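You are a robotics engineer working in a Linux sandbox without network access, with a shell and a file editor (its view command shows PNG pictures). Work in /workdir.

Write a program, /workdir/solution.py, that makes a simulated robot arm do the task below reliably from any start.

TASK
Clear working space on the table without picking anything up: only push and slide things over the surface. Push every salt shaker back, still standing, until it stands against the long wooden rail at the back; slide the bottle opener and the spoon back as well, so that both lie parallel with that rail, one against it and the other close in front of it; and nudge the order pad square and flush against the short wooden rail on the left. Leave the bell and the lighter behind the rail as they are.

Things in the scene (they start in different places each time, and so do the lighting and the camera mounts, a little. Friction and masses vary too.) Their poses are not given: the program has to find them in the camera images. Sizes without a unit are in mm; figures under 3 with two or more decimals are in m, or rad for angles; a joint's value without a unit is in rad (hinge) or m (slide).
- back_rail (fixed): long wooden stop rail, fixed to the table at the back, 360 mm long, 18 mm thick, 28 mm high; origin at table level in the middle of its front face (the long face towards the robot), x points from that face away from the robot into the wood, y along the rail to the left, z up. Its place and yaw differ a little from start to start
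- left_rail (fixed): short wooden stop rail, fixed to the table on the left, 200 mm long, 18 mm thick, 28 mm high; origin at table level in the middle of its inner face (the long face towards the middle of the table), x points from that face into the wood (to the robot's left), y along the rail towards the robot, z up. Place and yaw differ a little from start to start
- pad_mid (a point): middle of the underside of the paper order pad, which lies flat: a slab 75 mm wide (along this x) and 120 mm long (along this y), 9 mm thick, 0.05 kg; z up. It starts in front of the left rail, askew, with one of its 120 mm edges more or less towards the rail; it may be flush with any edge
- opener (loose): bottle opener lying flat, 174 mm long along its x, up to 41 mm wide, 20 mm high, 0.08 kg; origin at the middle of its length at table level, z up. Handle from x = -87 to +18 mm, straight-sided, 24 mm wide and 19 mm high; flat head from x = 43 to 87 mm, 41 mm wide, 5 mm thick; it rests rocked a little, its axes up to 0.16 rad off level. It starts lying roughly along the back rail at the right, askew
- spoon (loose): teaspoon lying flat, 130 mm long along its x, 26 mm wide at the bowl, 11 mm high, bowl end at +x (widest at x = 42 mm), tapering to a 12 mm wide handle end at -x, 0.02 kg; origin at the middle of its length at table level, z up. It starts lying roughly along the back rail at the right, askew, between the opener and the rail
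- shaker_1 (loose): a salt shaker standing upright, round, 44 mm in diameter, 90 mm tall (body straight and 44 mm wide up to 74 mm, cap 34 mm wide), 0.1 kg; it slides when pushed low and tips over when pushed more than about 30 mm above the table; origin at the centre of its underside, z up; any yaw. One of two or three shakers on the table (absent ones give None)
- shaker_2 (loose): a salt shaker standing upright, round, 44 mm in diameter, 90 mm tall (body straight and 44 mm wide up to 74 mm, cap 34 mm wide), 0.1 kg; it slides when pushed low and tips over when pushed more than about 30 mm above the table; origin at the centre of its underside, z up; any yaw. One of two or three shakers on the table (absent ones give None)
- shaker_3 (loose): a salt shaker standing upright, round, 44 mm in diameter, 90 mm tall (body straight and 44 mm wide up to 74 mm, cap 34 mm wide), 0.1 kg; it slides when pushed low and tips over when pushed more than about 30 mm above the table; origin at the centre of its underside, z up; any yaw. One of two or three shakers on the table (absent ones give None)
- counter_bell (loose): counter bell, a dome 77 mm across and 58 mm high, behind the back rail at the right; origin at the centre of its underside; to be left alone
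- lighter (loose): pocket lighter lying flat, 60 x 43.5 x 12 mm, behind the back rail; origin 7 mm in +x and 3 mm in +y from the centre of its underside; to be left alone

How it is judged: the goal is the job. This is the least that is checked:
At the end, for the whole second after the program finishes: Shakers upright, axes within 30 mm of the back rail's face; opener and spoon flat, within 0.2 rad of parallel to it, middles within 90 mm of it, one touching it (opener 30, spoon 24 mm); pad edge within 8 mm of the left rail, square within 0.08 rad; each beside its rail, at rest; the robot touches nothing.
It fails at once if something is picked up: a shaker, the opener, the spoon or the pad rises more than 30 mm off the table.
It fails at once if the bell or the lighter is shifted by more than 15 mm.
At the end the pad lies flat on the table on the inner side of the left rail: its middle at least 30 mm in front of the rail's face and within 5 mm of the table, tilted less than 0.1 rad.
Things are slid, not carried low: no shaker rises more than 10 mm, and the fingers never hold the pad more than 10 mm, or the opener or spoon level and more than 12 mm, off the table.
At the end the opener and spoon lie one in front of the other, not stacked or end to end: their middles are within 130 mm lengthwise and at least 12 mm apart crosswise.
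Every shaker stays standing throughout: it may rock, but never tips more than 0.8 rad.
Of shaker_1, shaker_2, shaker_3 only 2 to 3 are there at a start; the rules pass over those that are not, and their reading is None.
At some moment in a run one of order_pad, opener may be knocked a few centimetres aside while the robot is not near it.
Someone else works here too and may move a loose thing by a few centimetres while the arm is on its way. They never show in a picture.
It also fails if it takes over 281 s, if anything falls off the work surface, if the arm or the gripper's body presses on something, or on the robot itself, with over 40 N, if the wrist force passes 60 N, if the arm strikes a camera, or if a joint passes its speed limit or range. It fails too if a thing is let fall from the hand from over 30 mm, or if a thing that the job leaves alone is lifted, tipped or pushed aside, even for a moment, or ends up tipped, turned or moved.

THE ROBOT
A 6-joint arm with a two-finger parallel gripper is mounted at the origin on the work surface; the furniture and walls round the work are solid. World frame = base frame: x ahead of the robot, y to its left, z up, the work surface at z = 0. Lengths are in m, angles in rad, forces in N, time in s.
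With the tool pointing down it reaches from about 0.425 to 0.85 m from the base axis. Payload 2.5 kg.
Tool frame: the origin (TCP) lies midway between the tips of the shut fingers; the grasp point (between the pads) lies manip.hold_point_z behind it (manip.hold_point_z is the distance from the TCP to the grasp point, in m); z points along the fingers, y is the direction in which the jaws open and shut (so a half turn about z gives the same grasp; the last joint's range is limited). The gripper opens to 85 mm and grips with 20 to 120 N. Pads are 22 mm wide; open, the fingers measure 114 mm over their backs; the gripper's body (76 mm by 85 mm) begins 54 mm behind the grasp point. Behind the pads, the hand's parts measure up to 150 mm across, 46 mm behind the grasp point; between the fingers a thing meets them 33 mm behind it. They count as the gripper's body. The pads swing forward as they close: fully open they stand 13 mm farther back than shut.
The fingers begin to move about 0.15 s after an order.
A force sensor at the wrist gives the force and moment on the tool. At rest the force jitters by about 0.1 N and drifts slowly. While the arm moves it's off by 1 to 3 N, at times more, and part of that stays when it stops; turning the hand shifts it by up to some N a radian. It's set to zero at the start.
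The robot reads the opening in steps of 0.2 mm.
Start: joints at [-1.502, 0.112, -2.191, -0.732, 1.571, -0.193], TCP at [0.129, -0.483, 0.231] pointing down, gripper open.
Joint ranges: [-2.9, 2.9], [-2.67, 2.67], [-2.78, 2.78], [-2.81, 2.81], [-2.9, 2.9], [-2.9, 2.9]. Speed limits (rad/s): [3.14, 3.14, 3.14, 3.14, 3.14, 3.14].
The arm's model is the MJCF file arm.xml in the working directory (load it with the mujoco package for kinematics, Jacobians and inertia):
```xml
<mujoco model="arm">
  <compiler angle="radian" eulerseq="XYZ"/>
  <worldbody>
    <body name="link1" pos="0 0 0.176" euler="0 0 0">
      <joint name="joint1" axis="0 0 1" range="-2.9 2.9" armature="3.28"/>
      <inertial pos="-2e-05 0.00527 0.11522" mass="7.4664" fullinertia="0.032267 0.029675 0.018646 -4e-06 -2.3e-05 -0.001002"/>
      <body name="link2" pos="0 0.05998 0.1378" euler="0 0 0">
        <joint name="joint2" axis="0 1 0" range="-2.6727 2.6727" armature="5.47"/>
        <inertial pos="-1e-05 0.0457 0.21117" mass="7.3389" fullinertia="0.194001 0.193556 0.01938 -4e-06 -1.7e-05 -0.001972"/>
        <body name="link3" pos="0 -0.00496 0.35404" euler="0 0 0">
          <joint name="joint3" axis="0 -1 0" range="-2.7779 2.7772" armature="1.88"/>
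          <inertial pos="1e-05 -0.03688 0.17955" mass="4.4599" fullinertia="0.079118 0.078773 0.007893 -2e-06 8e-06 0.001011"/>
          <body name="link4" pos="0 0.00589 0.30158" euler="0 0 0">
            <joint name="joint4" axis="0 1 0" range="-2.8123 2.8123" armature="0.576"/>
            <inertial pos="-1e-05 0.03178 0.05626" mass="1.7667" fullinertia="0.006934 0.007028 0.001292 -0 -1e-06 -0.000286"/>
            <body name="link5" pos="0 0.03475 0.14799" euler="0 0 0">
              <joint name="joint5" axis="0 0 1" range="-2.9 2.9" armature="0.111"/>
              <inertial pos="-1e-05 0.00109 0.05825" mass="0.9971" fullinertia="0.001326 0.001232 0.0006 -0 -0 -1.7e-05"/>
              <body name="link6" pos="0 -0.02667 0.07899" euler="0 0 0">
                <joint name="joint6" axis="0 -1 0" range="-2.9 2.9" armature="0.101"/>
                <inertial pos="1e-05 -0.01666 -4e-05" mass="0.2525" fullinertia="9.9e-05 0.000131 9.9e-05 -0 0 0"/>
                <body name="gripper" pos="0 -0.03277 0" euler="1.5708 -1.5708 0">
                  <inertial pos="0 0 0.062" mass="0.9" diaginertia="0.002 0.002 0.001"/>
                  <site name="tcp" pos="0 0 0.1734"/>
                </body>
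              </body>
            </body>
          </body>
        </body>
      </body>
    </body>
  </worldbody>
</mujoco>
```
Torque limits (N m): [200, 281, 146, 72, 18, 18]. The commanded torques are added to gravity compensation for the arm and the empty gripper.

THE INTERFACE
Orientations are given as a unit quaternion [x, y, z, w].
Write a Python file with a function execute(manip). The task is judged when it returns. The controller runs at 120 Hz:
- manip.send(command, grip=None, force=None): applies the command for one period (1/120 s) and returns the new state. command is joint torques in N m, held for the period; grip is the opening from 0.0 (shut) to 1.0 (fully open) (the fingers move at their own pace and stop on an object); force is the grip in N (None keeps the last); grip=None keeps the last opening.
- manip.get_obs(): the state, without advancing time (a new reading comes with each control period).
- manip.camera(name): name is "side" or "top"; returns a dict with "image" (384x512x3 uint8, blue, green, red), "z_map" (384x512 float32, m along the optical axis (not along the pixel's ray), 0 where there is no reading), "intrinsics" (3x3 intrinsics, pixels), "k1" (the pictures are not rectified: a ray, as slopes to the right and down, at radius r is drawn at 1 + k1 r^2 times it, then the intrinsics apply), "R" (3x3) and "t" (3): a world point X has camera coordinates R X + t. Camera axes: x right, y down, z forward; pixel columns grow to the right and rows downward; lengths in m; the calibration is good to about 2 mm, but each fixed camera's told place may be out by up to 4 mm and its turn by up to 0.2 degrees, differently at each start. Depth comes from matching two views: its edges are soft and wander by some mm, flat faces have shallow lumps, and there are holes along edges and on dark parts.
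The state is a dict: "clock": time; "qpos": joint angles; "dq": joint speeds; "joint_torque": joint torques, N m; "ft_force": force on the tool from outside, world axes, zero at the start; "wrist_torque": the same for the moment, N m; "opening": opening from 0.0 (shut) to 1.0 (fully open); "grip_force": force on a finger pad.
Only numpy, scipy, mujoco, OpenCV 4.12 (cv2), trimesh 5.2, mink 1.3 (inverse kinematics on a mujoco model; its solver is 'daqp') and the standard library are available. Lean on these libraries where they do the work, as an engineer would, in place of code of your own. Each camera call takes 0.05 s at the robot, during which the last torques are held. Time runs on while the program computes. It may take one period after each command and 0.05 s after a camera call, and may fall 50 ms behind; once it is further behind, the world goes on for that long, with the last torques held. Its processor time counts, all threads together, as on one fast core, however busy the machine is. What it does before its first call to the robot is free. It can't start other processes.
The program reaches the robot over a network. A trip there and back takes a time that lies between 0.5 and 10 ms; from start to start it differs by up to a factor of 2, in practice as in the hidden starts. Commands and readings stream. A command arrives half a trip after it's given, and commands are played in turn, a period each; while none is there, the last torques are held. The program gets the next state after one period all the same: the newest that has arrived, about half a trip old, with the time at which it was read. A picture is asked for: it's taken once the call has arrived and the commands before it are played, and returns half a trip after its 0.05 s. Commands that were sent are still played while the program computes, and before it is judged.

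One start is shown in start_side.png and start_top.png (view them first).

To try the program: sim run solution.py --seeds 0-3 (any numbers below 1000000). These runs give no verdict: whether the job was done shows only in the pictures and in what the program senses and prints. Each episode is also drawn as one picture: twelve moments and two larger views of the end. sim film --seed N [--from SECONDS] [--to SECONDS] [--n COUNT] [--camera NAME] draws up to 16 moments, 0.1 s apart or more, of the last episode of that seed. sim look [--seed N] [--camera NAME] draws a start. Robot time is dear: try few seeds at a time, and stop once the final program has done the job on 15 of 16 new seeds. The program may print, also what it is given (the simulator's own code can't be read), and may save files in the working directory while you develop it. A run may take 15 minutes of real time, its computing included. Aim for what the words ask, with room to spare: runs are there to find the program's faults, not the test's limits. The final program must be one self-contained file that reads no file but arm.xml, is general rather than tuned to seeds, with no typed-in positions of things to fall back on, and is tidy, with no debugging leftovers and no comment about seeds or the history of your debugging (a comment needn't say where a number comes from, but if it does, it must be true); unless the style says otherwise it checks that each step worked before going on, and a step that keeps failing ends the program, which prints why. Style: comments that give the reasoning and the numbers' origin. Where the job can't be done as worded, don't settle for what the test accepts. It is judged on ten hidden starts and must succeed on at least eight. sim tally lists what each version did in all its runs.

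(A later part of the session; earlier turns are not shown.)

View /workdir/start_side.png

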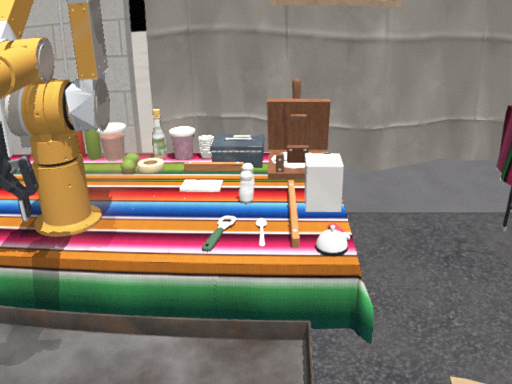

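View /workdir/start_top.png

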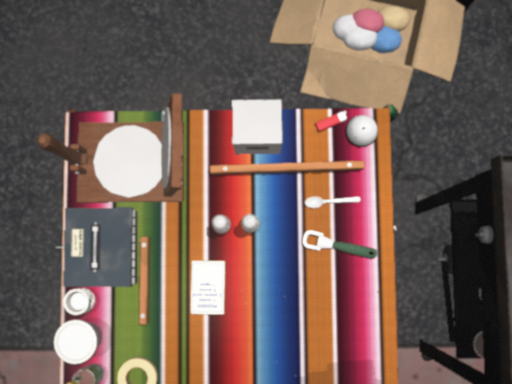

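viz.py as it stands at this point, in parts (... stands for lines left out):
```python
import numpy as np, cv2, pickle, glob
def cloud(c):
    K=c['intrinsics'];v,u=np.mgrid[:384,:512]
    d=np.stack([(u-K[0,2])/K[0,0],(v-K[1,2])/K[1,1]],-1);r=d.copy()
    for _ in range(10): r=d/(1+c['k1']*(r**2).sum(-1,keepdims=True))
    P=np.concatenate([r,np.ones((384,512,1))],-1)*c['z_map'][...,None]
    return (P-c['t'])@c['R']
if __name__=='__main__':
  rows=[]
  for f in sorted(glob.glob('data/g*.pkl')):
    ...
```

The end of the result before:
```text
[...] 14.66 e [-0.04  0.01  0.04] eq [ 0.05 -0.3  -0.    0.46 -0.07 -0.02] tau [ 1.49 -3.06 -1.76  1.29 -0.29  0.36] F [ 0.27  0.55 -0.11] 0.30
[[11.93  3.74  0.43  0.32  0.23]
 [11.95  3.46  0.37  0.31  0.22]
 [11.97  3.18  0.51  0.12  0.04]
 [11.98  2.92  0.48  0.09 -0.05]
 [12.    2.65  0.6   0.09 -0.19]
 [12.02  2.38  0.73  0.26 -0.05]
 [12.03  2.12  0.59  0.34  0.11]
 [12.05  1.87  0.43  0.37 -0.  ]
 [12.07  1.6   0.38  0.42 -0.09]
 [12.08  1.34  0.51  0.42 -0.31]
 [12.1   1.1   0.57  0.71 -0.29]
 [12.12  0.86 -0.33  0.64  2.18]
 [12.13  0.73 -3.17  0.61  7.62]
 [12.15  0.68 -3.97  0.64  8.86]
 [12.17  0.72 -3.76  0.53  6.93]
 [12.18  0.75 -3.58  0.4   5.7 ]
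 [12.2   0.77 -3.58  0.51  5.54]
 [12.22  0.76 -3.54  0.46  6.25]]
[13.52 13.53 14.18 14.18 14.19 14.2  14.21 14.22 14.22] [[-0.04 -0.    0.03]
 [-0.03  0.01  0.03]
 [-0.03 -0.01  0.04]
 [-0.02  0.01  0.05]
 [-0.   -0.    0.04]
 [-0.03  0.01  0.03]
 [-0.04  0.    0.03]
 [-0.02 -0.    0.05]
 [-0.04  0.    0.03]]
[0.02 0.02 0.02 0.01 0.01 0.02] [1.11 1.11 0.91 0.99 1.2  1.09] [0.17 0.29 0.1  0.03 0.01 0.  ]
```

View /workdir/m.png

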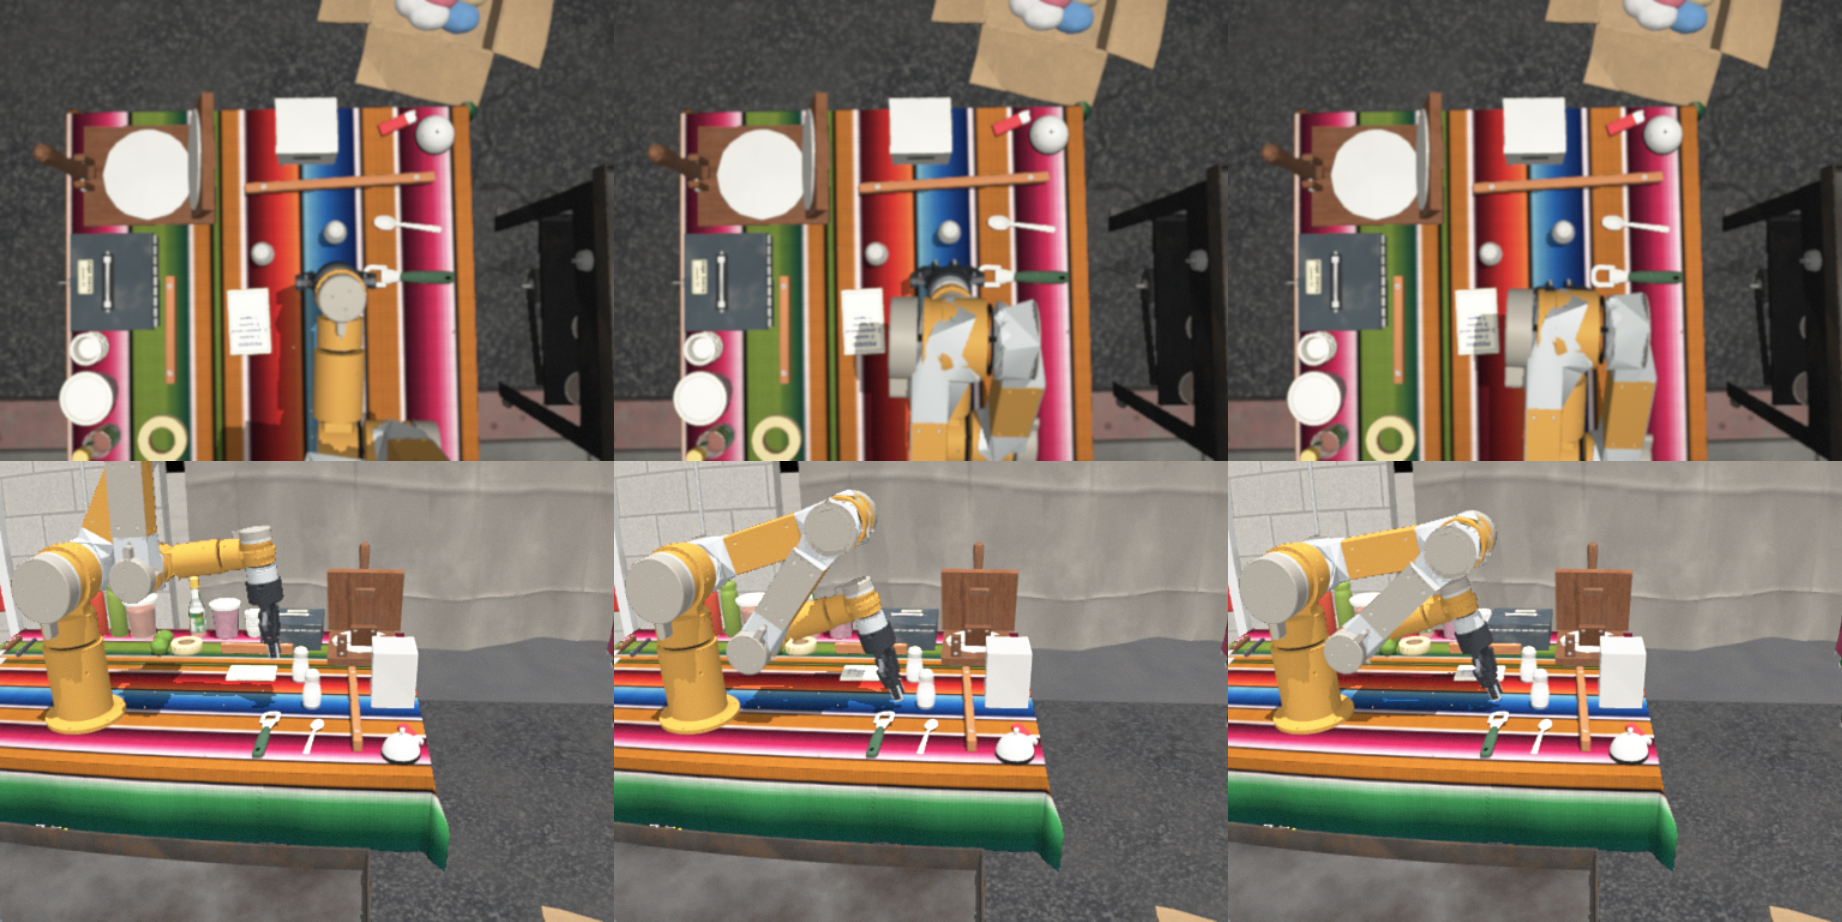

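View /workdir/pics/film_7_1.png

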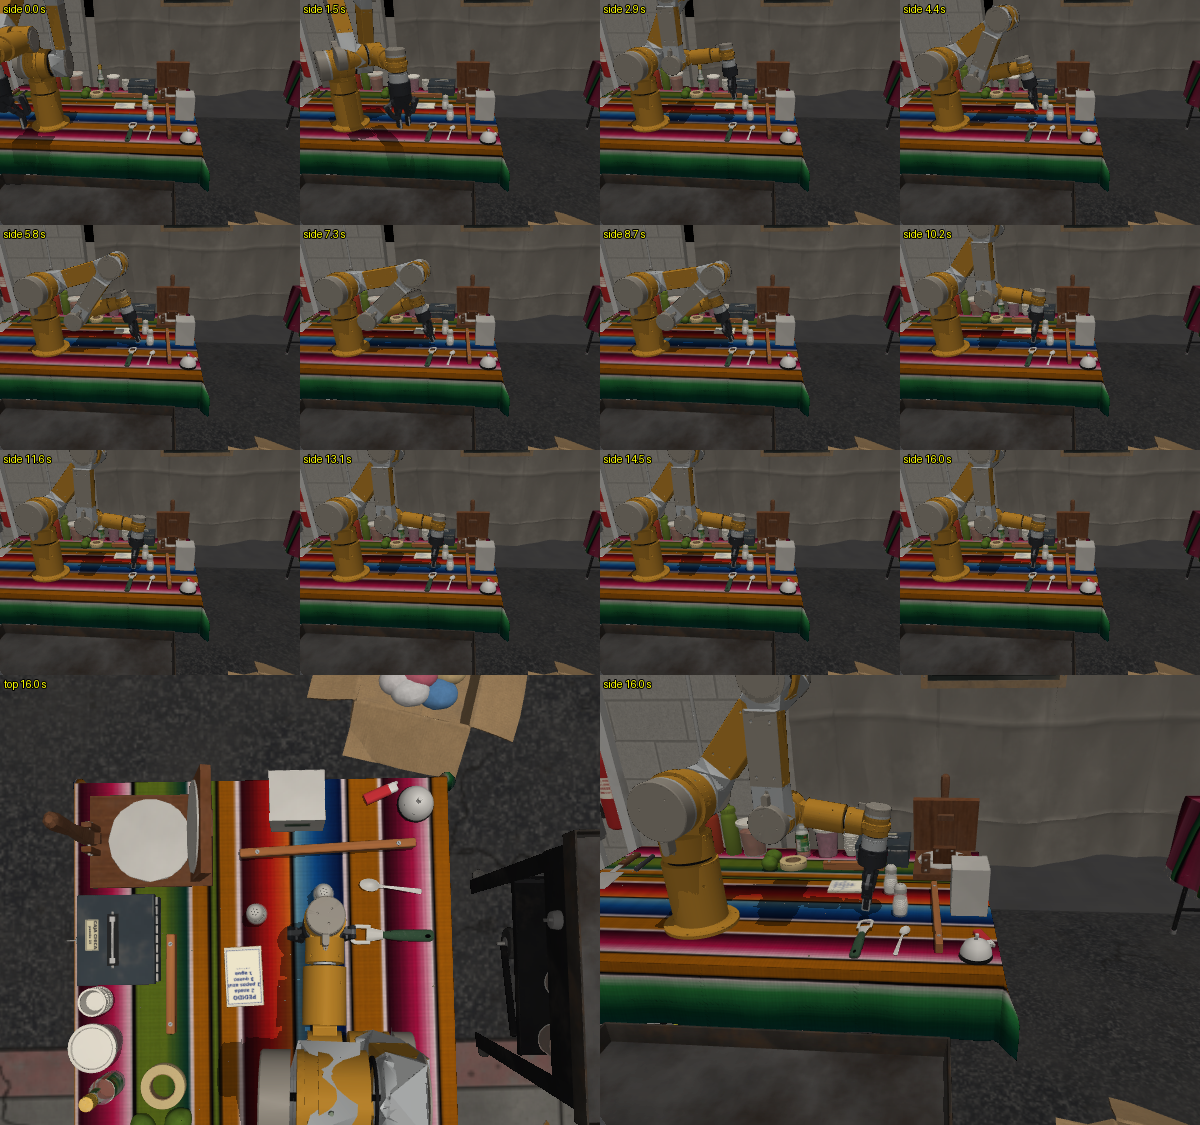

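```bash
cd /workdir; cat > solution.py <<'E'
"""Clear the table by pushing: shakers, spoon and opener to the back rail, pad to the left rail.

The program is one loop: look from a parked pose, plan one stroke for a thing that is not yet in
place, make it, and look again. So every stroke is checked by the next look, and whatever someone
moves in between simply becomes unfinished work again. Nothing is ever gripped.

Units are m, rad, N and s. A flat pose is (x, y, yaw). A hand pose is (x, y, z, heading, tilt,
roll) of the middle of the fingertips' front edge, which is what does the pushing; the jaws open
across the heading, and a positive tilt puts the tips ahead of the wrist.
"""
from collections import Counter
from dataclasses import dataclass
from itertools import product

import cv2
import mink
import mujoco
import numpy as np
from scipy import ndimage, optimize
from scipy.interpolate import CubicSpline
from scipy.spatial.transform import Rotation

DT = 1 / 120
DEADLINE = 258.0  # 281 s are allowed; a stroke and the look after it take under 20 s


class Failure(Exception):
    """The job cannot go on; the message says why."""


# ---------------------------------------------------------------------------------------------
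# Plane geometry and the shapes of the things
# ---------------------------------------------------------------------------------------------

def unit(angle):
    return np.array([np.cos(angle), np.sin(angle)])


def wrap(angle, period=2 * np.pi):
    return (angle + period / 2) % period - period / 2


def to_world(pose, points):
    c, s = unit(pose[2])
    return np.asarray(points) @ np.array([[c, s], [-s, c]]) + pose[:2]


def to_local(pose, points):
    c, s = unit(pose[2])
    return (np.asarray(points) - pose[:2]) @ np.array([[c, -s], [s, c]])


class Shape:
    """A footprint symmetric about its x axis, given as (x, half width) pairs in mm."""

    def __init__(self, profile, height):
        self.x, self.half = np.array(profile, float).T / 1000
        self.height = height
        x = np.linspace(self.x[0], self.x[-1], 45)
        side = np.c_[x, self.half_width(x)]
        self.outline = np.r_[side, side[::-1] * [1, -1]]
        grid = (np.mgrid[-200:200, -40:40].reshape(2, -1).T + 0.5) / 1000
        self.area = grid[np.abs(grid[:, 1]) < self.half_width(grid[:, 0])]  # a point per mm2

    def half_width(self, x):
        return np.interp(x, self.x, self.half, left=0, right=0)


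def disc(radius_mm, height):
    a = np.linspace(np.pi, 0, 25)
    return Shape(radius_mm * np.c_[np.cos(a), np.sin(a)], height)


# Main sizes are from the task; the necks and rounded ends were read off the top picture.
SHAPES = {
    "spoon": Shape([(-65, 6), (8, 3.5), (20, 4), (28, 10), (36, 12.5), (42, 13), (50, 12),
                    (59, 8), (65, 2)], 0.011),
    "opener": Shape([(-87, 8), (-80, 12), (0, 12), (18, 10), (40, 14), (44, 20.5), (72, 20.5),
                     (82, 14), (87, 6)], 0.020),
    "pad": Shape([(-60, 37.5), (60, 37.5)], 0.009),
}
SHAKER_RADIUS = 0.022
SHAKER_BODY, SHAKER_CAP = disc(22, 0.080), disc(17, 0.090)  # 80: the body and its shoulder
RAIL_THICKNESS, RAIL_HEIGHT = 0.018, 0.028
RAIL_LENGTH = {"back": 0.360, "left": 0.200}
RAIL_SHAPES = {name: Shape([(-500 * length, 9), (500 * length, 9)], RAIL_HEIGHT)
               for name, length in RAIL_LENGTH.items()}


@dataclass
class Scene:
    rails: dict    # name -> flat pose in the middle of the face, x into the wood
    flat: dict     # "spoon", "opener", "pad" -> flat pose, x along the length
    shakers: list  # (x, y) of each axis, from right to left


# ---------------------------------------------------------------------------------------------
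# Seeing
# ---------------------------------------------------------------------------------------------

# The plan view: rows run along world x and columns along y, over the table in front of the arm.
# A cell is about one pixel of the top camera.
CELL = 0.002
CORNER = np.array([0.16, -0.26])
CELLS = (290, 370)
CELL_XY = CORNER + CELL * np.stack(np.mgrid[:CELLS[0], :CELLS[1]], -1)


def paint(image, polygon, value, cell=CELL):
    corners = np.round((polygon - CORNER)[:, ::-1] / cell * 16).astype(np.int32)
    return cv2.fillPoly(image, [corners], value, shift=4)


def grow(image, cells):
    return cv2.dilate(image, cv2.getStructuringElement(cv2.MORPH_ELLIPSE, (2 * cells + 1,) * 2))


def sample(image, points):
    return ndimage.map_coordinates(image, ((points - CORNER) / CELL).T, order=1, mode="nearest")


def whiteness(image):
    """About 0.9 on paper, steel and salt, lit or shaded; low on colours and (the +20) on black."""
    b, g, r = cv2.split(image.astype(np.float32))
    return np.minimum(np.minimum(b, g), r) / (np.maximum(np.maximum(b, g), r) + 20)


def refine(layers, pose):
    """Climb to the flat pose with the best mean evidence; layers are (map, points) pairs."""
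    def cost(p):
        return -np.mean(np.concatenate([sample(image, to_world(p, points))
                                        for image, points in layers]))
    simplex = pose + np.r_[np.zeros((1, 3)), np.diag([0.002, 0.002, 0.04])]
    best = optimize.minimize(cost, pose, method="Nelder-Mead",
                             options=dict(initial_simplex=simplex, xatol=2e-4, fatol=1e-4))
    return best.x, -best.fun


def match(layers, yaws):
    """Search the whole plan view at the given yaws, then refine. Returns (pose, score)."""
    reach = int(max(np.linalg.norm(points, axis=1).max() for _, points in layers) / CELL) + 1
    best_score, best_pose = -np.inf, None
    for yaw in yaws:
        score = 0
        for image, points in layers:
            kernel = np.zeros((2 * reach + 1,) * 2, np.float32)
            cells = np.round(to_world([0, 0, yaw], points) / CELL).astype(int) + reach
            np.add.at(kernel, tuple(cells.T), 1)
            score = score + cv2.filter2D(image, -1, kernel, borderType=cv2.BORDER_REPLICATE)
        cell = np.unravel_index(score.argmax(), CELLS)
        if score[cell] > best_score:
            best_score, best_pose = score[cell], np.r_[CELL_XY[cell], yaw]
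    return refine(layers, best_pose)


class Camera:
    """A fixed camera: its pixels' rays, and its picture laid out on the table plane."""

    def __init__(self, shot):
        K, R, t = shot["intrinsics"], shot["R"], shot["t"]
        lens = np.array([shot["k1"], 0, 0, 0])
        rows, cols = shot["z_map"].shape
        pixels = np.stack(np.meshgrid(np.arange(cols), np.arange(rows)), -1).astype(np.float32)
        slopes = cv2.undistortPoints(pixels.reshape(-1, 1, 2), K, lens).reshape(rows, cols, 2)
        self.rays = (np.dstack([slopes, np.ones((rows, cols))]) @ R).astype(np.float32)
        self.centre = -R.T @ t
        table = np.dstack([CELL_XY, np.zeros(CELLS)]).reshape(-1, 3)
        pixels = cv2.projectPoints(table, cv2.Rodrigues(R)[0], t, K, lens)[0]
        self.plan_pixels = pixels.reshape(*CELLS, 2).astype(np.float32)

    def points(self, shot):
        return self.centre + self.rays * shot["z_map"][..., None]

    def plan(self, image):
        return cv2.remap(image.astype(np.float32), self.plan_pixels, None, cv2.INTER_LINEAR)

    def plan_heights(self, shot):
        """Heights in the plan view, smoothed over the 3 mm pixel noise and across holes."""
        seen = (shot["z_map"] > 0).astype(np.float32)
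        height = (self.points(shot)[..., 2] * seen).astype(np.float32)
        return self.plan(cv2.GaussianBlur(height, (0, 0), 1.0)
                         / (cv2.GaussianBlur(seen, (0, 0), 1.0) + 1e-6))

    def magnification(self, z):
        """What is z above the table appears this much larger in the plan view..."""
        return self.centre[2] / (self.centre[2] - z)

    def true_place(self, pose, z):
        """...and this much farther out from the point below the camera."""
        below = self.centre[:2]
        return np.r_[below + (pose[:2] - below) / self.magnification(z), pose[2:]]


class Eyes:
    """Finds the things with the top camera, and notices with both if one has been moved."""

    def __init__(self, manip):
        self.manip = manip
        self.shots = self._shoot()
        self.cameras = {name: Camera(shot) for name, shot in self.shots.items()}
        self.top, shot = self.cameras["top"], self.shots["top"]
        self.offset = np.zeros(2)  # the top camera's mounting error, found by touching the rails

        height = self.top.plan_heights(shot)
        self.table_z = np.median(height[np.abs(height) < 0.012])
        height -= self.table_z
        colour = self.top.plan(shot["image"])
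        self.rails = {"back": self._find_rail("back", 0.0, height, colour),
                      "left": self._find_rail("left", np.pi / 2, height, colour)}
        # The cloth's stripes run along x, so a column's median is the bare cloth's colour there.
        covered = np.repeat((np.abs(height) > 0.006)[..., None], 3, axis=2)
        self.cloth = np.ma.median(np.ma.array(colour, mask=covered), axis=0).filled(0)[None]
        self.zone = self._in_zone(CELL_XY) & (height > -0.02)

        # All that is higher than the rails, and is not a shaker, is clutter to keep clear of.
        points = self.top.points(shot)[shot["z_map"] > 0] - [0, 0, self.table_z]
        keep = points[:, 2] > RAIL_HEIGHT + 0.012
        for shaker in self._find_shakers(height, self._white_evidence(colour)):
            keep &= np.linalg.norm(points[:, :2] - shaker, axis=1) > SHAKER_RADIUS + 0.015
        self.clutter = points[keep]

    def _shoot(self):
        return {name: self.manip.camera(name) for name in ("top", "side")}

    def _in_zone(self, xy):
        """In front of both rails; 4 mm of slack keeps all of a thing that touches one."""
        return np.all([to_local(rail, xy)[..., 0] < 0.004 for rail in self.rails.values()], axis=0)

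    def _find_rail(self, name, facing, height, colour):
        """A ridge of the rail's size in the heights, made exact by the two screws on its top."""
        zoom = self.top.magnification(RAIL_HEIGHT)
        ridge = np.exp(-((height - RAIL_HEIGHT + 0.003) / 0.009) ** 2).astype(np.float32)
        body = RAIL_SHAPES[name].area[::3] * zoom
        beside = np.r_[body[::2] + [0, 0.024], body[::2] - [0, 0.024]]
        pose, score = match([(ridge, body), (-ridge, beside)],
                            facing + np.pi / 2 + np.arange(-0.3, 0.31, 0.03))
        if score < 0.2:
            raise Failure(f"the {name} rail is not to be seen")
        # Depth edges wander by some mm; the screws, pale dots at 0.4 of the length either side
        # of the middle (read off the top picture), do not. They stand out best in blue.
        blue = colour[..., 0]
        dots = cv2.GaussianBlur(blue, (0, 0), 1.2) - cv2.GaussianBlur(blue, (0, 0), 2.4)
        span = 0.4 * RAIL_LENGTH[name] * zoom
        screws = np.array([[-span, 0], [span, 0]])
        near = np.mgrid[-20:21, -12:13].reshape(2, -1).T * 0.0004
        ends = []
        for screw in screws:
            spots = to_world(pose, screw + near)
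            ends.append(spots[ndimage.map_coordinates(dots, ((spots - CORNER) / CELL).T).argmax()])
        dx, dy = ends[1] - ends[0]
        if abs(np.hypot(dx, dy) - 2 * span) < 0.004:
            pose = np.r_[np.mean(ends, axis=0), np.arctan2(dy, dx)]
        x, y, along = self.top.true_place(pose, RAIL_HEIGHT)
        yaw = along - np.pi / 2
        return np.r_[[x, y] - RAIL_THICKNESS / 2 * unit(yaw), yaw]

    def _white_evidence(self, colour):
        """Above 0 where a cell is nearer to white than to its stripe; about 0 on white stripes."""
        cloth = whiteness(self.cloth)
        contrast = np.maximum(0.86 - cloth, 0.25)
        evidence = (whiteness(colour) - (cloth + 0.86) / 2) / contrast
        return np.clip(2 * evidence, -1, 1).astype(np.float32)

    def _find_shakers(self, height, white):
        """Free-standing peaks of a shaker's height, each centred on its white disc."""
        top = cv2.GaussianBlur(((height > 0.065) & (height < 0.1)).astype(np.float32), (0, 0), 4)
        top *= self.zone & (grow((height > 0.11).astype(np.uint8), 6) == 0)
        ring = disc(36, 0).outline
        shakers = []
        while top.max() > 0.6:
            peak = CELL_XY[np.unravel_index(top.argmax(), CELLS)]
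            top[np.linalg.norm(CELL_XY - peak, axis=2) < 0.032] = 0
            if np.mean(sample(height, peak + ring) < 0.04) > 0.5:
                # The silhouette spans the foot and the shoulder, so its middle is half way up.
                pose, _ = refine([(white, SHAKER_BODY.area * 1.04)], np.r_[peak, 0])
                shakers.append(self.top.true_place(pose[:2], 0.04))
        return sorted(shakers, key=lambda p: p[1])

    def _find_flat(self, colour, height, white):
        """Largest first, blanking each, since a small white shape also fits in a large one."""
        free = self.zone & (grow((height > 0.035).astype(np.uint8), 2) == 0)
        raised = np.clip((height - 0.005) / 0.005, -1, 1)
        # The opener's handle is not white: it shows as a colour that is no shade of its stripe.
        shade = np.sum(colour * self.cloth, axis=2) / (np.sum(self.cloth ** 2, axis=2) + 1)
        odd = np.linalg.norm(colour - np.clip(shade, 0.5, 1.1)[..., None] * self.cloth, axis=2)
        handle = (np.clip(odd / 25 - 1, -1, 1) + 0.5 * raised) / 1.5
        handle[(height > 0.021) | (white > 0.5)] = 0

        opener = SHAPES["opener"].area
        x, y = opener.T
        head = (x > 0.018) & ~((x > 0.053) & (x < 0.079) & (np.abs(y) < 0.013))  # less its eye
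        full_turn = np.arange(0, 2 * np.pi, 0.1)
        searches = [  # name, layers, yaws, height of the edges seen
            ("pad", [(white + 0.3 * raised, SHAPES["pad"].area[::3])], full_turn[:32], 0.007),
            ("opener", [(white, opener[head]), (handle, opener[x < 0.018])], full_turn, 0.010),
            ("spoon", [(white, SHAPES["spoon"].area)], full_turn, 0.006)]
        found = {}
        for name, layers, yaws, z in searches:
            layers = [(np.where(free, image, -0.5).astype(np.float32), points)
                      for image, points in layers]
            pose, score = match(layers, yaws)
            if score < 0.15:
                raise Failure(f"the {name} is not to be seen")
            found[name] = self.top.true_place(pose, z)
            taken = paint(np.zeros(CELLS, np.uint8), to_world(pose, SHAPES[name].outline), 1)
            free &= taken == 0
        return found

    def look(self):
        """Locate everything; the arm must be out of the top camera's way."""
        self.shots = self._shoot()
        height = self.top.plan_heights(self.shots["top"]) - self.table_z
        colour = self.top.plan(self.shots["top"]["image"])
        white = self._white_evidence(colour)
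        shift = np.r_[self.offset, 0]
        return Scene({name: pose + shift for name, pose in self.rails.items()},
                     {name: pose + shift
                      for name, pose in self._find_flat(colour, height, white).items()},
                     [xy + self.offset for xy in self._find_shakers(height, white)])

    def something_moved(self):
        """Does cloth show where the last look saw white? This works with the arm in the picture.

        Every loose thing is at least partly white, and whiteness ignores the arm's shadow. What
        the hand hides from one camera the other mostly sees.
        """
        for name, now in self._shoot().items():
            before = self.shots[name]
            points = self.cameras[name].points(before)
            watched = (self._in_zone(points[..., :2]) & (points[..., 0] > CORNER[0])
                       & (np.abs(points[..., 2] - 0.04) < 0.06) & (before["z_map"] > 0))
            nearer = (now["z_map"] < before["z_map"] - 0.015).astype(np.uint8)  # holes included
            hidden = grow(cv2.medianBlur(nearer, 3), 4) > 0
            lost = (whiteness(before["image"]) > 0.82) & (whiteness(now["image"]) < 0.6)
            if np.count_nonzero(lost & watched & ~hidden) > 15:  # about a quarter of the spoon
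                return True
        return False


# ---------------------------------------------------------------------------------------------
# Moving
# ---------------------------------------------------------------------------------------------

FULL_OPENING = 0.085
PAD_HALF_WIDTH = 0.011
HOVER_Z = 0.115  # the fingertips pass 25 mm above the shakers
PARK = np.array([0.38, -0.34, 0.19, -0.5, 0.0, 0.0])  # off to the right, out of both views


def hand_axes(poses):
    """Columns: forward, left, and up along the fingers."""
    poses = np.asarray(poses)
    return Rotation.from_euler("ZXY", poses[..., [3, 5, 4]] * [1, 1, -1]).as_matrix()


def tip_setback(gap):
    """How far the tips stand behind the TCP: they swing on an arc, 13 mm back when fully open.

    The 57.5 mm link and its 5.5 mm offset are those of a Robotiq 2F-85, whose sizes the hand has.
    """
    return 0.0572 - np.sqrt(0.0575 ** 2 - (gap / 2 - 0.0055) ** 2)


def line(a, b, step=0.004):
    count = max(3, int(np.linalg.norm(b[:3] - a[:3]) / step) + 1)
    return np.linspace(a, b, count)


def advanced(pose, distance):
    return pose + np.r_[distance * unit(pose[3]), 0, 0, 0, 0]


class Arm:
    """Computed-torque tracking of joint paths, with a stop on wrist force."""

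    # A 20 rad/s loop keeps its damping with a round trip of 10 ms and a period of delay on top.
    KP, KD, KI = 400.0, 34.0, 1600.0
    LAG = 0.008  # about how much older a reading is than the command it leads to
    # A little under the torques that kept each joint turning slowly in a test run.
    FRICTION = np.array([2.4, 4.8, 1.8, 1.3, 0.29, 0.31])

    def __init__(self, manip, model):
        self.manip, self.model = manip, model
        self.data = mujoco.MjData(model)
        self.kinematics = mink.Configuration(model)
        self.task = mink.FrameTask("tcp", "site", position_cost=1.0, orientation_cost=0.3)
        self.state = manip.get_obs()
        self.target = self.state["qpos"].copy()
        self.integral = np.zeros(6)
        self.gap = FULL_OPENING
        self.parked = self.solve([PARK], 0.0, self.target)[0]

    def solve(self, poses, gap, start):
        """Joint angles along a path of hand poses, or None if a pose is out of safe reach."""
        self.kinematics.update(start)
        path = []
        for pose, axes in zip(poses, hand_axes(poses)):
            tcp = pose[:3] - axes @ [PAD_HALF_WIDTH, 0, tip_setback(gap)]
            self.task.set_target(mink.SE3.from_rotation_and_translation(
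                mink.SO3.from_matrix(axes * [1, -1, -1]), tcp))
            for _ in range(40):
                step = mink.solve_ik(self.kinematics, [self.task], 1.0, "daqp", 1e-6, limits=[])
                size = np.abs(step).max()
                self.kinematics.integrate_inplace(step / max(1.0, size / 0.4), 1.0)
                if size < 1e-3:
                    break
            else:
                return None
            q = self.kinematics.q
            # Close in, the elbow and joint 4 run out of range and joint 4 nears the base
            # column; at 0.13 m from the base axis it was still free in a test run.
            crowded = np.hypot(*self.kinematics.data.body("link4").xpos[:2]) < 0.133
            if crowded or np.any(np.abs(q) > self.model.jnt_range[:, 1] - 0.04):
                return None
            path.append(q)
        return np.array(path)

    def edge(self):
        """Where the fingertips' front edge is now."""
        self.kinematics.update(self.state["qpos"])
        site = self.kinematics.data.site("tcp")
        return site.xpos + site.xmat.reshape(3, 3) @ [PAD_HALF_WIDTH, 0, -tip_setback(self.gap)]

    def _step(self, q, speed, acceleration):
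        error = q - self.LAG * speed - self.state["qpos"]
        self.integral = np.clip(self.integral + error * DT, -0.004, 0.004)
        self.data.qpos[:], self.data.qvel[:] = q, speed
        mujoco.mj_forward(self.model, self.data)
        self.data.qacc[:] = (acceleration + self.KP * error + self.KI * self.integral
                             + self.KD * (speed - self.state["dq"]))
        torque = np.zeros(6)
        mujoco.mj_rne(self.model, self.data, 1, torque)
        torque += self.model.dof_armature * self.data.qacc + self.FRICTION * np.tanh(speed / 0.005)
        self.state = self.manip.send(torque, grip=self.gap / FULL_OPENING, force=20.0)
        self.target = q

    def hold(self, seconds):
        """Stand still; returns the mean wrist force over the second half of that time."""
        forces = []
        for _ in range(round(seconds / DT)):
            self._step(self.target, np.zeros(6), np.zeros(6))
            forces.append(self.state["ft_force"])
        return np.mean(forces[len(forces) // 2:], axis=0)

    def follow(self, path, seconds, ramp, stop=None):
        """Run through evenly spaced joint angles; True if stop(force) cut the move short."""
        spline = CubicSpline(np.linspace(0, 1, len(path)), path)
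        t = np.arange(0.5, round(seconds / DT)) * DT
        rate = np.sin(np.pi / 2 * np.clip(np.minimum(t, seconds - t) / ramp, 0, 1)) ** 2
        rate /= rate.sum() * DT
        force = self.state["ft_force"]
        for s, ds, dds in zip(np.cumsum(rate) * DT, rate, np.gradient(rate, DT)):
            self._step(spline(s), spline(s, 1) * ds, spline(s, 2) * ds ** 2 + spline(s, 1) * dds)
            force = (force + self.state["ft_force"]) / 2
            if stop and stop(force):
                self.target = self.state["qpos"].copy()
                return True
        return False

    def travel(self, q):
        """A joint move at hover height, with peak speeds of at most half the limit."""
        seconds = max(1.0, 1.3 * np.abs(q - self.target).max() + 0.3)
        self.follow([self.target, q], seconds, seconds / 2)

    def trace(self, poses, speed, stop=None):
        """Move the hand through evenly spaced poses; returns (stopped, pose reached)."""
        path = self.solve(poses, self.gap, self.target)
        if path is None:
            raise Failure("a planned move is out of reach")
        length = np.linalg.norm(np.diff(poses[:, :3], axis=0), axis=1).sum()
        seconds = max(length / speed, np.abs(path[-1] - path[0]).max() / 0.8, 0.2) + 0.2
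        if not self.follow(path, seconds, 0.2, stop):
            return False, poses[-1]
        edge = self.edge()
        nearest = np.linalg.norm(poses[:, :3] - edge, axis=1).argmin()
        return True, np.r_[edge, poses[nearest, 3:]]

    def park(self):
        """Leave the cameras' view and go limp: gravity is compensated and joint friction holds
        the arm, whereas a corrective torque left on during a long computation would move it."""
        self.travel(self.parked)
        self.hold(0.2)
        self.integral[:] = 0
        self.state = self.manip.send(np.zeros(6))


# ---------------------------------------------------------------------------------------------
# Planning
# ---------------------------------------------------------------------------------------------

SKIM_Z = 0.0013    # tips just off the table, to catch the thin spoon
SHAKER_Z = 0.018   # well under the 30 mm that tips a shaker, and under the rail's top
CRADLE_GAP = 0.020  # the shaker nests between two fingertips and so cannot roll off sideways
RAKE_GAP = 0.070   # two fingertips this far apart steer a flat thing as well as push it
BACK_OFF = 0.008
# Where along each flat thing the middle of the hand may go, best first. The fingers must be on
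# either side of its weight: on the spoon's bowl and handle, and both on the opener's handle.
RAKE_PLACES = {"spoon": (0.003, -0.002), "opener": (-0.026, -0.031), "pad": (0.0, -0.012, 0.012)}
# Lying against a rail with its 26 mm bowl and 12 mm handle end, 107 mm apart, the spoon is
# turned by this much and its middle is this far from the face.
SPOON_REST_ANGLE, SPOON_REST_DISTANCE = 0.065, 0.0103


@dataclass
class Stroke:
    thing: str
    gap: float
    path: np.ndarray         # hand poses from touch-down to the planned end
    overtravel: float = 0.0  # if above 0, feel on for the rail up to this far past that end
    feel_from: float = 0.005  # ...beginning to creep this far before it


def hand_points(gap):
    """Points on the hand's surface, in hand axes from the middle of the pushing edge."""
    def slab(up, half_x, inner_y, outer_y):
        x = np.linspace(-half_x, half_x, int(half_x / 0.003) + 2)
        y = np.linspace(inner_y, outer_y, int((outer_y - inner_y) / 0.006) + 2)
        rim = [(a, b) for a in x for b in y[[0, -1]]] + [(a, b) for a in x[[0, -1]] for b in y]
        return [(a - PAD_HALF_WIDTH, side * b, up) for a, b in rim for side in (-1, 1)]

    # Pads and body are as the task gives them; the links between are those of a 2F-85.
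    g = gap / 2
    points = slab(0.0, 0.011, g, g + 0.009) + slab(0.008, 0.011, g, g + 0.009)
    for up in (0.016, 0.026):
        points += slab(up, 0.011, g, g + 0.0145)
    for up in np.arange(0.036, 0.11, 0.007):
        outer = np.interp(up, [0.035, 0.050, 0.088], [g + 0.0145, g + 0.032, 0.064 + 0.16 * g])
        points += slab(up, 0.0135, g + 0.014, outer) + slab(up, 0.0195, 0.0, g + 0.014)
    body = 0.0727 - tip_setback(gap)
    for up in body + np.array([0.0, 0.008, 0.016, 0.04, 0.07]):
        points += slab(up, 0.038, 0.0, 0.0425)
    for up in (0.18, 0.22, 0.26):  # the wrist
        points += slab(up, 0.045, 0.0, 0.045)
    return np.array(points, np.float32)


class Obstacles:
    """A height map, in 1 mm cells, of what the hand must not touch, with margins included."""

    STEP = 0.001

    def __init__(self, scene, clutter, without=()):
        shape = tuple(int(n * CELL / self.STEP) for n in CELLS)
        self.height = np.zeros(shape, np.float32)
        cells = np.round((clutter[:, :2] - CORNER) / self.STEP).astype(int)
        inside = np.all((cells >= 0) & (cells < shape), axis=1)
        np.maximum.at(self.height, tuple(cells[inside].T), clutter[inside, 2] + 0.005)
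        self.height = grow(self.height, 8)  # depth edges wander and have holes
        for name, rail in scene.rails.items():
            if name not in without:
                middle = np.r_[to_world(rail, [RAIL_THICKNESS / 2, 0]), rail[2] + np.pi / 2]
                self._add(RAIL_SHAPES[name], middle, 1)
        for name, pose in scene.flat.items():
            if name not in without:
                self._add(SHAPES[name], pose, 2)
        for index, xy in enumerate(scene.shakers):
            if index not in without:  # a wider berth: a brush high up would tip a shaker
                self._add(SHAKER_BODY, np.r_[xy, 0], 5)
                self._add(SHAKER_CAP, np.r_[xy, 0], 5)

    def _add(self, shape, pose, margin_mm):
        layer = paint(np.zeros_like(self.height), to_world(pose, shape.outline),
                      shape.height + 0.001, self.STEP)
        self.height = np.maximum(self.height, grow(layer, margin_mm))

    def at(self, xy):
        cells = ((xy - CORNER) / self.STEP + 0.5).astype(np.int32)
        return self.height[np.clip(cells[..., 0], 0, self.height.shape[0] - 1),
                           np.clip(cells[..., 1], 0, self.height.shape[1] - 1)]

    def touched(self, poses, hand):
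        """For each pose, whether the hand is inside an obstacle."""
        points = hand @ hand_axes(poses).transpose(0, 2, 1) + poses[:, None, :3]
        height = self.at(points[..., :2])
        return np.any((height > 0) & (points[..., 2] < height), axis=1)


class Planner:
    """Says what is left to do in a scene and finds a stroke for it that touches nothing else."""

    def __init__(self, arm, scene, clutter):
        self.arm, self.scene, self.clutter = arm, scene, clutter
        self.back = scene.rails["back"]

    # What is left to do

    def placement(self, name):
        """A flat thing's distance from its rail, its place along it, and its turn from it."""
        rail = self.scene.rails["left" if name == "pad" else "back"]
        pose = self.scene.flat[name]
        depth, along = to_local(rail, pose[:2])
        turn = wrap(pose[2] - rail[2] - np.pi / 2, np.pi / 2 if name == "pad" else np.pi)
        return -depth, along, turn

    def goal(self, name):
        """The distance from the rail and the turn at which a flat thing should end."""
        if name == "spoon":
            bowl_left = np.sin(self.scene.flat[name][2] - self.back[2]) > 0
            return SPOON_REST_DISTANCE, SPOON_REST_ANGLE if bowl_left else -SPOON_REST_ANGLE
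        if name == "opener":
            # The spoon's bowl, half the opener's head, and 4 mm so that it cannot ride up.
            return 0.026 + 0.0205 + 0.004, 0.0
        long_edge = abs(np.cos(self.scene.flat[name][2] - self.scene.rails["left"][2])) < 0.707
        return 0.0375 if long_edge else 0.060, 0.0

    def shaker_gaps(self):
        return [-to_local(self.back, xy)[0] - SHAKER_RADIUS for xy in self.scene.shakers]

    def remaining(self):
        """For each unfinished job, in the order of work, roughly how far there is to go.

        The tolerances are at most half of what the task allows.
        """
        jobs = {}
        for name, near, square in (("spoon", 0.005, 0.05), ("opener", 0.008, 0.07),
                                   ("pad", 0.003, 0.03)):
            distance, _, turn = self.placement(name)
            goal_distance, goal_turn = self.goal(name)
            if distance - goal_distance > near or abs(turn - goal_turn) > square:
                jobs[name] = max(distance - goal_distance, 0) + 0.06 * abs(turn - goal_turn)
        gaps = [gap for gap in self.shaker_gaps() if gap > 0.0035]
        if gaps:
            jobs["shakers"] = sum(gaps)
        return jobs

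    def summary(self):
        flat = ["{} {:.1f} mm, {:+.0f} along, {:+.3f} rad".format(
            name, *np.multiply(self.placement(name), [1000, 1000, 1])) for name in SHAPES]
        shakers = ["{:.1f} ({:+.0f})".format(*to_local(self.back, xy) * [-1000, 1000])
                   for xy in self.scene.shakers]
        return "; ".join(flat) + "; shakers " + ", ".join(shakers)

    def next_stroke(self, jobs):
        """The first job that can be worked on now; doing it often unblocks the others."""
        for name in jobs:
            if name == "shakers":
                stroke = self.shaker_stroke()
            elif name == "opener" and "spoon" in jobs:
                stroke = self.room_stroke()  # the spoon has no stroke: the opener may be too near
            else:
                stroke = self.rake_stroke(name)
            if stroke:
                return stroke
        raise Failure("no safe stroke for: " + ", ".join(jobs))

    # Strokes

    def hover_over(self, pose, gap):
        """The pose above this one; close in, the hand must straighten to get that high."""
        for tilt in (pose[4], 0.2, 0.1, 0.0, -0.1, -0.2):
            hover = np.r_[pose[:2], HOVER_Z, pose[3], min(tilt, pose[4]), pose[5]]
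            if self.arm.solve(line(hover, pose, 0.012), gap, self.arm.parked) is not None:
                return hover
        return None

    def feasible(self, stroke, obstacles):
        """Coming down, pushing, backing off and rising are all in reach and clear."""
        last = advanced(stroke.path[-1], -BACK_OFF)
        poses = [stroke.path]
        for low in (stroke.path[0], last):
            hover = self.hover_over(low, stroke.gap)
            if hover is None:
                return False
            poses.append(line(hover, low, 0.012))
        return (self.arm.solve(stroke.path[::3], stroke.gap, self.arm.parked) is not None
                and not obstacles.touched(np.vstack(poses), hand_points(stroke.gap)).any())

    def probe_stroke(self, name):
        """Touch a rail's face with shut fingers, above anything flat that lies before it."""
        rail = self.scene.rails[name]
        obstacles = Obstacles(self.scene, self.clutter, without=[name])
        error = 0.012  # more than the camera's 4 mm, 2 mm and 0.2 degrees at 1.3 m add up to
        # The bare ends first: the napkin box and the cash box stand behind the others.
        for share in (0.3, 0.15, 0.0, 0.4, -0.15, -0.3):
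            along = share * RAIL_LENGTH[name] * (-1 if name == "back" else 1)
            touch = np.r_[to_world(rail, [0, along]), 0.018, rail[2], 0, 0]
            start = advanced(touch, -error - 0.002)
            if self.feasible(Stroke(name, 0.0, line(start, advanced(touch, error))), obstacles):
                return Stroke(name, 0.0, line(start, touch), error, error)
        raise Failure(f"no free place to touch the {name} rail")

    def rake_stroke(self, name):
        """Push a flat thing with two spread fingertips, turning it parallel on the way."""
        rail = self.scene.rails["left" if name == "pad" else "back"]
        pose, shape = self.scene.flat[name], SHAPES[name]
        distance, along, turn = self.placement(name)
        goal_distance, goal_turn = self.goal(name)
        # Keep it on the rail: the spoon and pad with their whole length, the opener its middle.
        limit = {"spoon": 0.108, "opener": 0.125, "pad": 0.030}[name]
        goal_along = np.clip(along, -limit, limit)
        gap = RAKE_GAP
        if name == "pad" and goal_distance > 0.05:  # a short edge faces the rail
            pose, shape = pose + [0, 0, np.pi / 2], Shape([(-37.5, 60), (37.5, 60)], shape.height)
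            gap = 0.040
        side = np.sign(np.sin(pose[2] - rail[2]))  # +1 if the edge to push is the thing's +y
        obstacles = Obstacles(self.scene, self.clutter, without=[name])

        # Leaning the wrist ahead makes the pushing edge the lowest point, keeps the thing from
        # climbing the fingers, and gives the arm room close to its base.
        for shift, lean, place, standoff in product((0, -0.012, 0.012, -0.025, -0.04), (-0.1, -0.2),
                                                    RAKE_PLACES[name], (0.008, 0.004)):
            x = place + np.array([-1, 1]) * (gap / 2 + 0.004)
            y = side * shape.half_width(x)
            facing = np.arctan2(y[1] - y[0], x[1] - x[0]) - side * np.pi / 2
            route = [np.r_[to_world(rail, p[:2]), pose[2] + p[2] - turn] for p in self._steer(
                np.array([-distance, along, turn]), -goal_distance, goal_along + shift, goal_turn)]
            path = np.array([np.r_[to_world(p, [place, y.mean()]), SKIM_Z, p[2] + facing, lean, 0]
                             for p in route])
            path[:, 3] += rail[2] + wrap(path[0, 3] - rail[2]) - path[0, 3]
            lead_in = [advanced(path[0], -d) for d in np.arange(standoff, 0.001, -0.004)]
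            stroke = Stroke(name, gap, np.vstack([lead_in, path]),
                            0.0 if name == "opener" else 0.004)
            if self._misses_shakers(shape, route) and self.feasible(stroke, obstacles):
                return stroke
        return None

    @staticmethod
    def _steer(pose, goal_x, goal_y, goal_turn):
        """A route (in the rail's frame) that two pushing fingers can hold a thing to.

        It heads within 0.3 rad of the fingers' normal, which friction can supply, and turns on
        a radius of 45 mm or more, so that the inner finger never has to pull.
        """
        travel = max(goal_x - pose[0], 0.045 * abs(goal_turn - pose[2]), 0.006)
        count = int(np.ceil(travel / 0.004))
        step = travel / count
        route = [pose]
        for left in range(count, 0, -1):
            x, y, turn = route[-1]
            wanted = np.arctan2(goal_y - y, max(left * step - 0.01, 0.01))
            course = np.clip(wanted, turn - 0.3, turn + 0.3).clip(-1.0, 1.0)
            change = np.clip(goal_turn - turn, -step / 0.045, step / 0.045)
            route.append(np.array([x + step, y + step * np.tan(course), turn + change]))
        return route

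    def _misses_shakers(self, shape, route):
        """No shaker comes within 3 mm of the moving thing, unless it is so near already."""
        outlines = np.array([to_world(pose, shape.outline) for pose in route])
        for xy in self.scene.shakers:
            apart = np.linalg.norm(outlines - xy, axis=2).min(axis=1)
            if apart.min() < min(SHAKER_RADIUS + 0.003, apart[0] - 0.001):
                return False
        return True

    def room_stroke(self):
        """Draw the opener away from the spoon, its handle loose between the open fingers.

        Set crosswise like this a finger needs only its thickness behind the handle, not its width.
        """
        pose = self.scene.flat["opener"]
        apart = self.placement("opener")[0] - self.placement("spoon")[0]
        if not 0 < apart < 0.085:
            return None
        obstacles = Obstacles(self.scene, self.clutter, without=["opener"])
        heading = self.back[2] + np.pi / 2 + self.placement("opener")[2]
        away = np.r_[unit(heading + np.pi / 2), 0, 0, 0, 0]
        for place, gap in product((-0.020, -0.030, -0.010, -0.040), (0.034, 0.030)):
            start = advanced(np.r_[to_world(pose, [place, 0]), 0.005, heading, 0, 0],
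                             PAD_HALF_WIDTH)
            stroke = Stroke("opener", gap, line(start, start + (0.095 - apart) * away))
            route = [pose + np.r_[p[:2] - start[:2], 0] for p in stroke.path]
            if self._misses_shakers(SHAPES["opener"], route) and self.feasible(stroke, obstacles):
                return stroke
        return None

    def shaker_slots(self):
        """Places along the rail near where the shakers are, 10 mm apart and clear of the tools."""
        slots = np.array([to_local(self.back, xy)[1] for xy in self.scene.shakers])
        loose = np.array(self.shaker_gaps()) > 0.0035
        tools = max(to_local(self.back, to_world(self.scene.flat[name], SHAPES[name].outline))
                    [:, 1].max() for name in ("spoon", "opener"))
        highest = RAIL_LENGTH["back"] / 2 - 0.028
        spacing = 2 * SHAKER_RADIUS + 0.010
        lowest = min(tools + SHAKER_RADIUS + 0.008, highest - spacing * (len(slots) - 1))
        for _ in range(30):
            for i in range(len(slots) - 1):
                overlap = max(0, spacing - slots[i + 1] + slots[i])
                slots[i:i + 2] += overlap / 2 * np.array([-1, 1]) * loose[i:i + 2]
            slots[loose] = slots[loose].clip(lowest, highest)
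        return slots

    def shaker_stroke(self):
        """The shaker push that gains most ground.

        Upright, the hand would meet the shaker's top before the fingertips met its foot, so it
        is tilted back. It is also wider than the lanes between shakers: it can roll aside to
        pass a neighbour, and otherwise stops short, so that the shakers advance in turns.
        """
        hand = hand_points(CRADLE_GAP)
        nested = np.sqrt(SHAKER_RADIUS ** 2 - (CRADLE_GAP / 2) ** 2)  # from the edge to the axis
        options = []
        for index, (xy, gap, slot) in enumerate(zip(self.scene.shakers, self.shaker_gaps(),
                                                    self.shaker_slots())):
            if gap <= 0.0035:
                continue
            obstacles = Obstacles(self.scene, self.clutter, without=[index])
            goal = to_world(self.back, [-SHAKER_RADIUS, slot])
            direct = np.clip(np.arctan2(*to_local(np.r_[xy, self.back[2]], goal)[::-1]), -0.7, 0.7)
            for swerve in (0.0, -0.3, 0.3, -0.6, 0.6):
                heading = self.back[2] + direct + swerve
                to_rail = gap / np.cos(direct + swerve)
                travel = np.linspace(-0.009, to_rail, int(to_rail / 0.004) + 4)
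                centres = xy + travel[:, None] * unit(heading)
                # The shaker's own way ends where it would run into something other than the rail.
                front = centres[:, None] + 0.9 * SHAKER_RADIUS * unit(
                    heading + np.linspace(-1.3, 1.3, 9)).T
                blocked = (obstacles.at(front) > 0).any(axis=1) & (travel > 0)
                if swerve:
                    blocked[-1] = True  # only a push aimed at the slot may go all the way
                for tilt, roll in product((0.40, 0.33, 0.27), (0.0, -0.15, 0.15)):
                    path = np.c_[centres - nested * unit(heading),
                                 np.tile([SHAKER_Z, heading, tilt, roll], (len(travel), 1))]
                    if (roll and tilt < 0.3) or self.arm.solve(
                            path[:1], CRADLE_GAP, self.arm.parked) is None:
                        continue
                    stops = np.flatnonzero(blocked | obstacles.touched(path, hand))
                    count = stops[0] - 1 if len(stops) else len(path)
                    if count < 4:
                        continue
                    done = count == len(path)
                    gain = np.linalg.norm(xy - goal) - np.linalg.norm(centres[count - 1] - goal)
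                    if done or gain > 0.006:
                        merit = gain + 0.1 * done + 0.05 * (tilt - abs(roll)) - 0.02 * abs(swerve)
                        stroke = Stroke("shakers", CRADLE_GAP, path[:count], 0.005 if done else 0.0)
                        options.append((merit, stroke, obstacles))
        options.sort(key=lambda option: -option[0])
        return next((stroke for _, stroke, obstacles in options
                     if self.feasible(stroke, obstacles)), None)


# ---------------------------------------------------------------------------------------------
# The job
# ---------------------------------------------------------------------------------------------

# Sliding any of the things takes under 1 N. The wrist reading is off by up to 3 N in brisk moves
# and about 1 N when creeping, so these forces mean that something is in the way.
BLOCKED_FORCE, RAIL_FORCE = 6.0, 3.0
PUSH_SPEED, CREEP_SPEED = 0.04, 0.008


def make_stroke(arm, eyes, planner, stroke):
    """Come down, push, back off and rise. Returns (what happened, the hand's last pushing pose)."""
    start, end = stroke.path[0], stroke.path[-1]
    hover = planner.hover_over(start, stroke.gap)
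    arm.gap = stroke.gap
    arm.travel(arm.solve([hover], stroke.gap, arm.parked)[0])
    bias = arm.hold(0.2)
    if abs(arm.state["opening"] * FULL_OPENING - stroke.gap) > 0.002:
        bias = arm.hold(0.6)  # the fingers are still on their way
    if eyes.something_moved():
        return "something was moved", hover

    def blocked(force):
        return np.linalg.norm(force - bias) > BLOCKED_FORCE

    def on_rail(force):
        return (bias - force)[:2] @ unit(end[3]) > RAIL_FORCE or blocked(force)

    # The last 25 mm down go slowly, as that is where a finger could land on a flat thing.
    low = start + (hover - start) * 0.025 / (HOVER_Z - start[2])
    stopped, pose = arm.trace(line(hover, low), 0.07, blocked)
    if not stopped:
        stopped, pose = arm.trace(line(low, start), 0.03, blocked)
    if stopped:
        arm.trace(line(pose, hover), 0.07)
        return "landed on something", pose

    bias = arm.hold(0.15)
    if eyes.something_moved():
        arm.trace(line(start, hover), 0.07)
        return "something was moved", start

    brisk = stroke.path
    if stroke.overtravel:
        brisk = brisk[np.linalg.norm(brisk[:, :2] - end[:2], axis=1) >= stroke.feel_from]
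    if len(brisk) > 1:
        stopped, pose = arm.trace(brisk, PUSH_SPEED, blocked)
    outcome = "blocked" if stopped else "pushed"
    if stroke.overtravel and not stopped:
        bias = arm.hold(0.15)
        stopped, pose = arm.trace(line(pose, advanced(end, stroke.overtravel)), CREEP_SPEED,
                                  on_rail)
        outcome = "met the rail" if stopped else "felt no rail"

    clear = advanced(pose, -BACK_OFF)
    arm.trace(line(pose, clear), 0.03)
    arm.trace(line(clear, planner.hover_over(clear, stroke.gap)), 0.1)
    return outcome, pose


def look(arm, eyes):
    arm.park()
    scene = eyes.look()
    return Planner(arm, scene, eyes.clutter + np.r_[eyes.offset, 0])


def calibrate(arm, eyes):
    """Touch both rails: where they are felt, less where they are seen, is the camera's error."""
    normals, errors = [], []
    for name, rail in eyes.rails.items():
        for _ in range(3):
            planner = look(arm, eyes)
            outcome, pose = make_stroke(arm, eyes, planner, planner.probe_stroke(name))
            print(f"{arm.state['clock']:5.1f} s  {name} rail: {outcome}")
            if outcome == "met the rail":
                break
        else:
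            raise Failure(f"could not touch the {name} rail")
        normals.append(unit(rail[2]))
        errors.append(to_local(rail, pose[:2])[0])
    eyes.offset = np.linalg.solve(normals, errors)
    print("camera error {:+.1f}, {:+.1f} mm".format(*eyes.offset * 1000))


def tidy(arm, eyes):
    """Look and push until two looks in a row find everything in place."""
    setbacks = Counter()
    last_thing, last_jobs, shaker_count = None, None, None
    while True:
        planner = look(arm, eyes)
        print(f"{arm.state['clock']:5.1f} s  {planner.summary()}")
        shaker_count = shaker_count or len(planner.scene.shakers)
        if not 2 <= shaker_count <= len(planner.scene.shakers):
            raise Failure("a shaker is missing or no longer standing")
        jobs = planner.remaining()
        if not jobs:
            if last_jobs == {} or arm.state["clock"] > DEADLINE:
                return
            last_thing, last_jobs = None, jobs
            arm.hold(2.0)  # let things come to rest, and see that they stay put
            continue
        if last_thing in jobs and jobs[last_thing] > last_jobs[last_thing] - 0.003:
            setbacks[last_thing] += 1
            if setbacks[last_thing] > 4:
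                raise Failure(f"five strokes have brought the {last_thing} no nearer")
        if arm.state["clock"] > DEADLINE:
            raise Failure("out of time with work left on: " + ", ".join(jobs))
        stroke = planner.next_stroke(jobs)
        outcome, _ = make_stroke(arm, eyes, planner, stroke)
        print(f"{arm.state['clock']:5.1f} s  {stroke.thing}: {outcome}")
        last_thing, last_jobs = stroke.thing, jobs


def execute(manip):
    model = mujoco.MjModel.from_xml_path("arm.xml")
    model.opt.gravity[:] = 0  # the robot adds gravity compensation itself
    arm = Arm(manip, model)
    try:
        eyes = Eyes(manip)
        calibrate(arm, eyes)
        tidy(arm, eyes)
        print("done: everything is in place")
    except Failure as failure:
        arm.hold(0.3)
        print("stopped:", failure)
E
cat > off.py <<'E'
import glob,pickle,time,sys,numpy as np,cv2,mujoco
import solution as S
np.set_printoptions(precision=3,suppress=True,linewidth=170)
side=pickle.load(open(sorted(glob.glob('data/g0*'))[0],'rb'))['side'][0]
class M:
    def __init__(s,d):s.d=d
    def camera(s,n):return s.d[n][0] if n in s.d else side
    def get_obs(s):return dict(qpos=np.array([-1.502, 0.112, -2.191, -0.732, 1.571, -0.193]))
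def draw(e,sc,shot,k=5):
    im=cv2.resize(e.top.plan(shot['image']).clip(0,255).astype('u1'),None,fx=k,fy=k,interpolation=cv2.INTER_CUBIC)
    def pl(P,z,c):
        P=P-e.offset;P=e.top.centre[:2]+(P-e.top.centre[:2])*e.top.magnification(z)
        cv2.polylines(im,[(((P-S.CORNER)/S.CELL+.5)*k-.5)[:,::-1].round().astype('i4')],True,c,1)
    for n,p in sc.flat.items():pl(S.to_world(p,S.SHAPES[n].outline),.008,(0,0,0) if n!='opener' else (255,255,0))
    for p in sc.shakers:pl(p+S.SHAKER_BODY.outline,.04,(0,255,0))
    for n,r in sc.rails.items():L=S.RAIL_LENGTH[n]/2;pl(S.to_world(r,[[0,-L],[0,L],[.018,L],[.018,-L]]),.028,(255,255,0))
    return im[::-1,::-1][40*k:255*k,30*k:335*k]
if __name__=='__main__':
  ims=[]
  for f in sorted(glob.glob('data/g*.pkl')):
    m=M(pickle.load(open(f,'rb')));t=time.process_time();e=S.Eyes(m);t1=time.process_time();sc=e.look();t2=time.process_time()
    arm=S.Arm(m,mujoco.MjModel.from_xml_path('arm.xml'));p=S.Planner(arm,sc,e.clutter)
    print(f,'%.2f %.2f'%(t1-t,t2-t1),p.summary(),sc.rails)
    for fn in (lambda:p.probe_stroke('back'),lambda:p.probe_stroke('left'),lambda:p.rake_stroke('spoon'),p.room_stroke,lambda:p.rake_stroke('opener'),lambda:p.rake_stroke('pad'),p.shaker_stroke):
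        t=time.process_time();s=fn();print('   %.2f'%(time.process_time()-t),s and (s.thing,s.path[0],s.path[-1],s.overtravel))
    ims.append(draw(e,sc,m.camera('top'),3))
  for i in (0,6):cv2.imwrite('p%d.png'%i,np.vstack([np.hstack(ims[j:j+2]) for j in range(i,i+6,2)]))
E
python off.py
```

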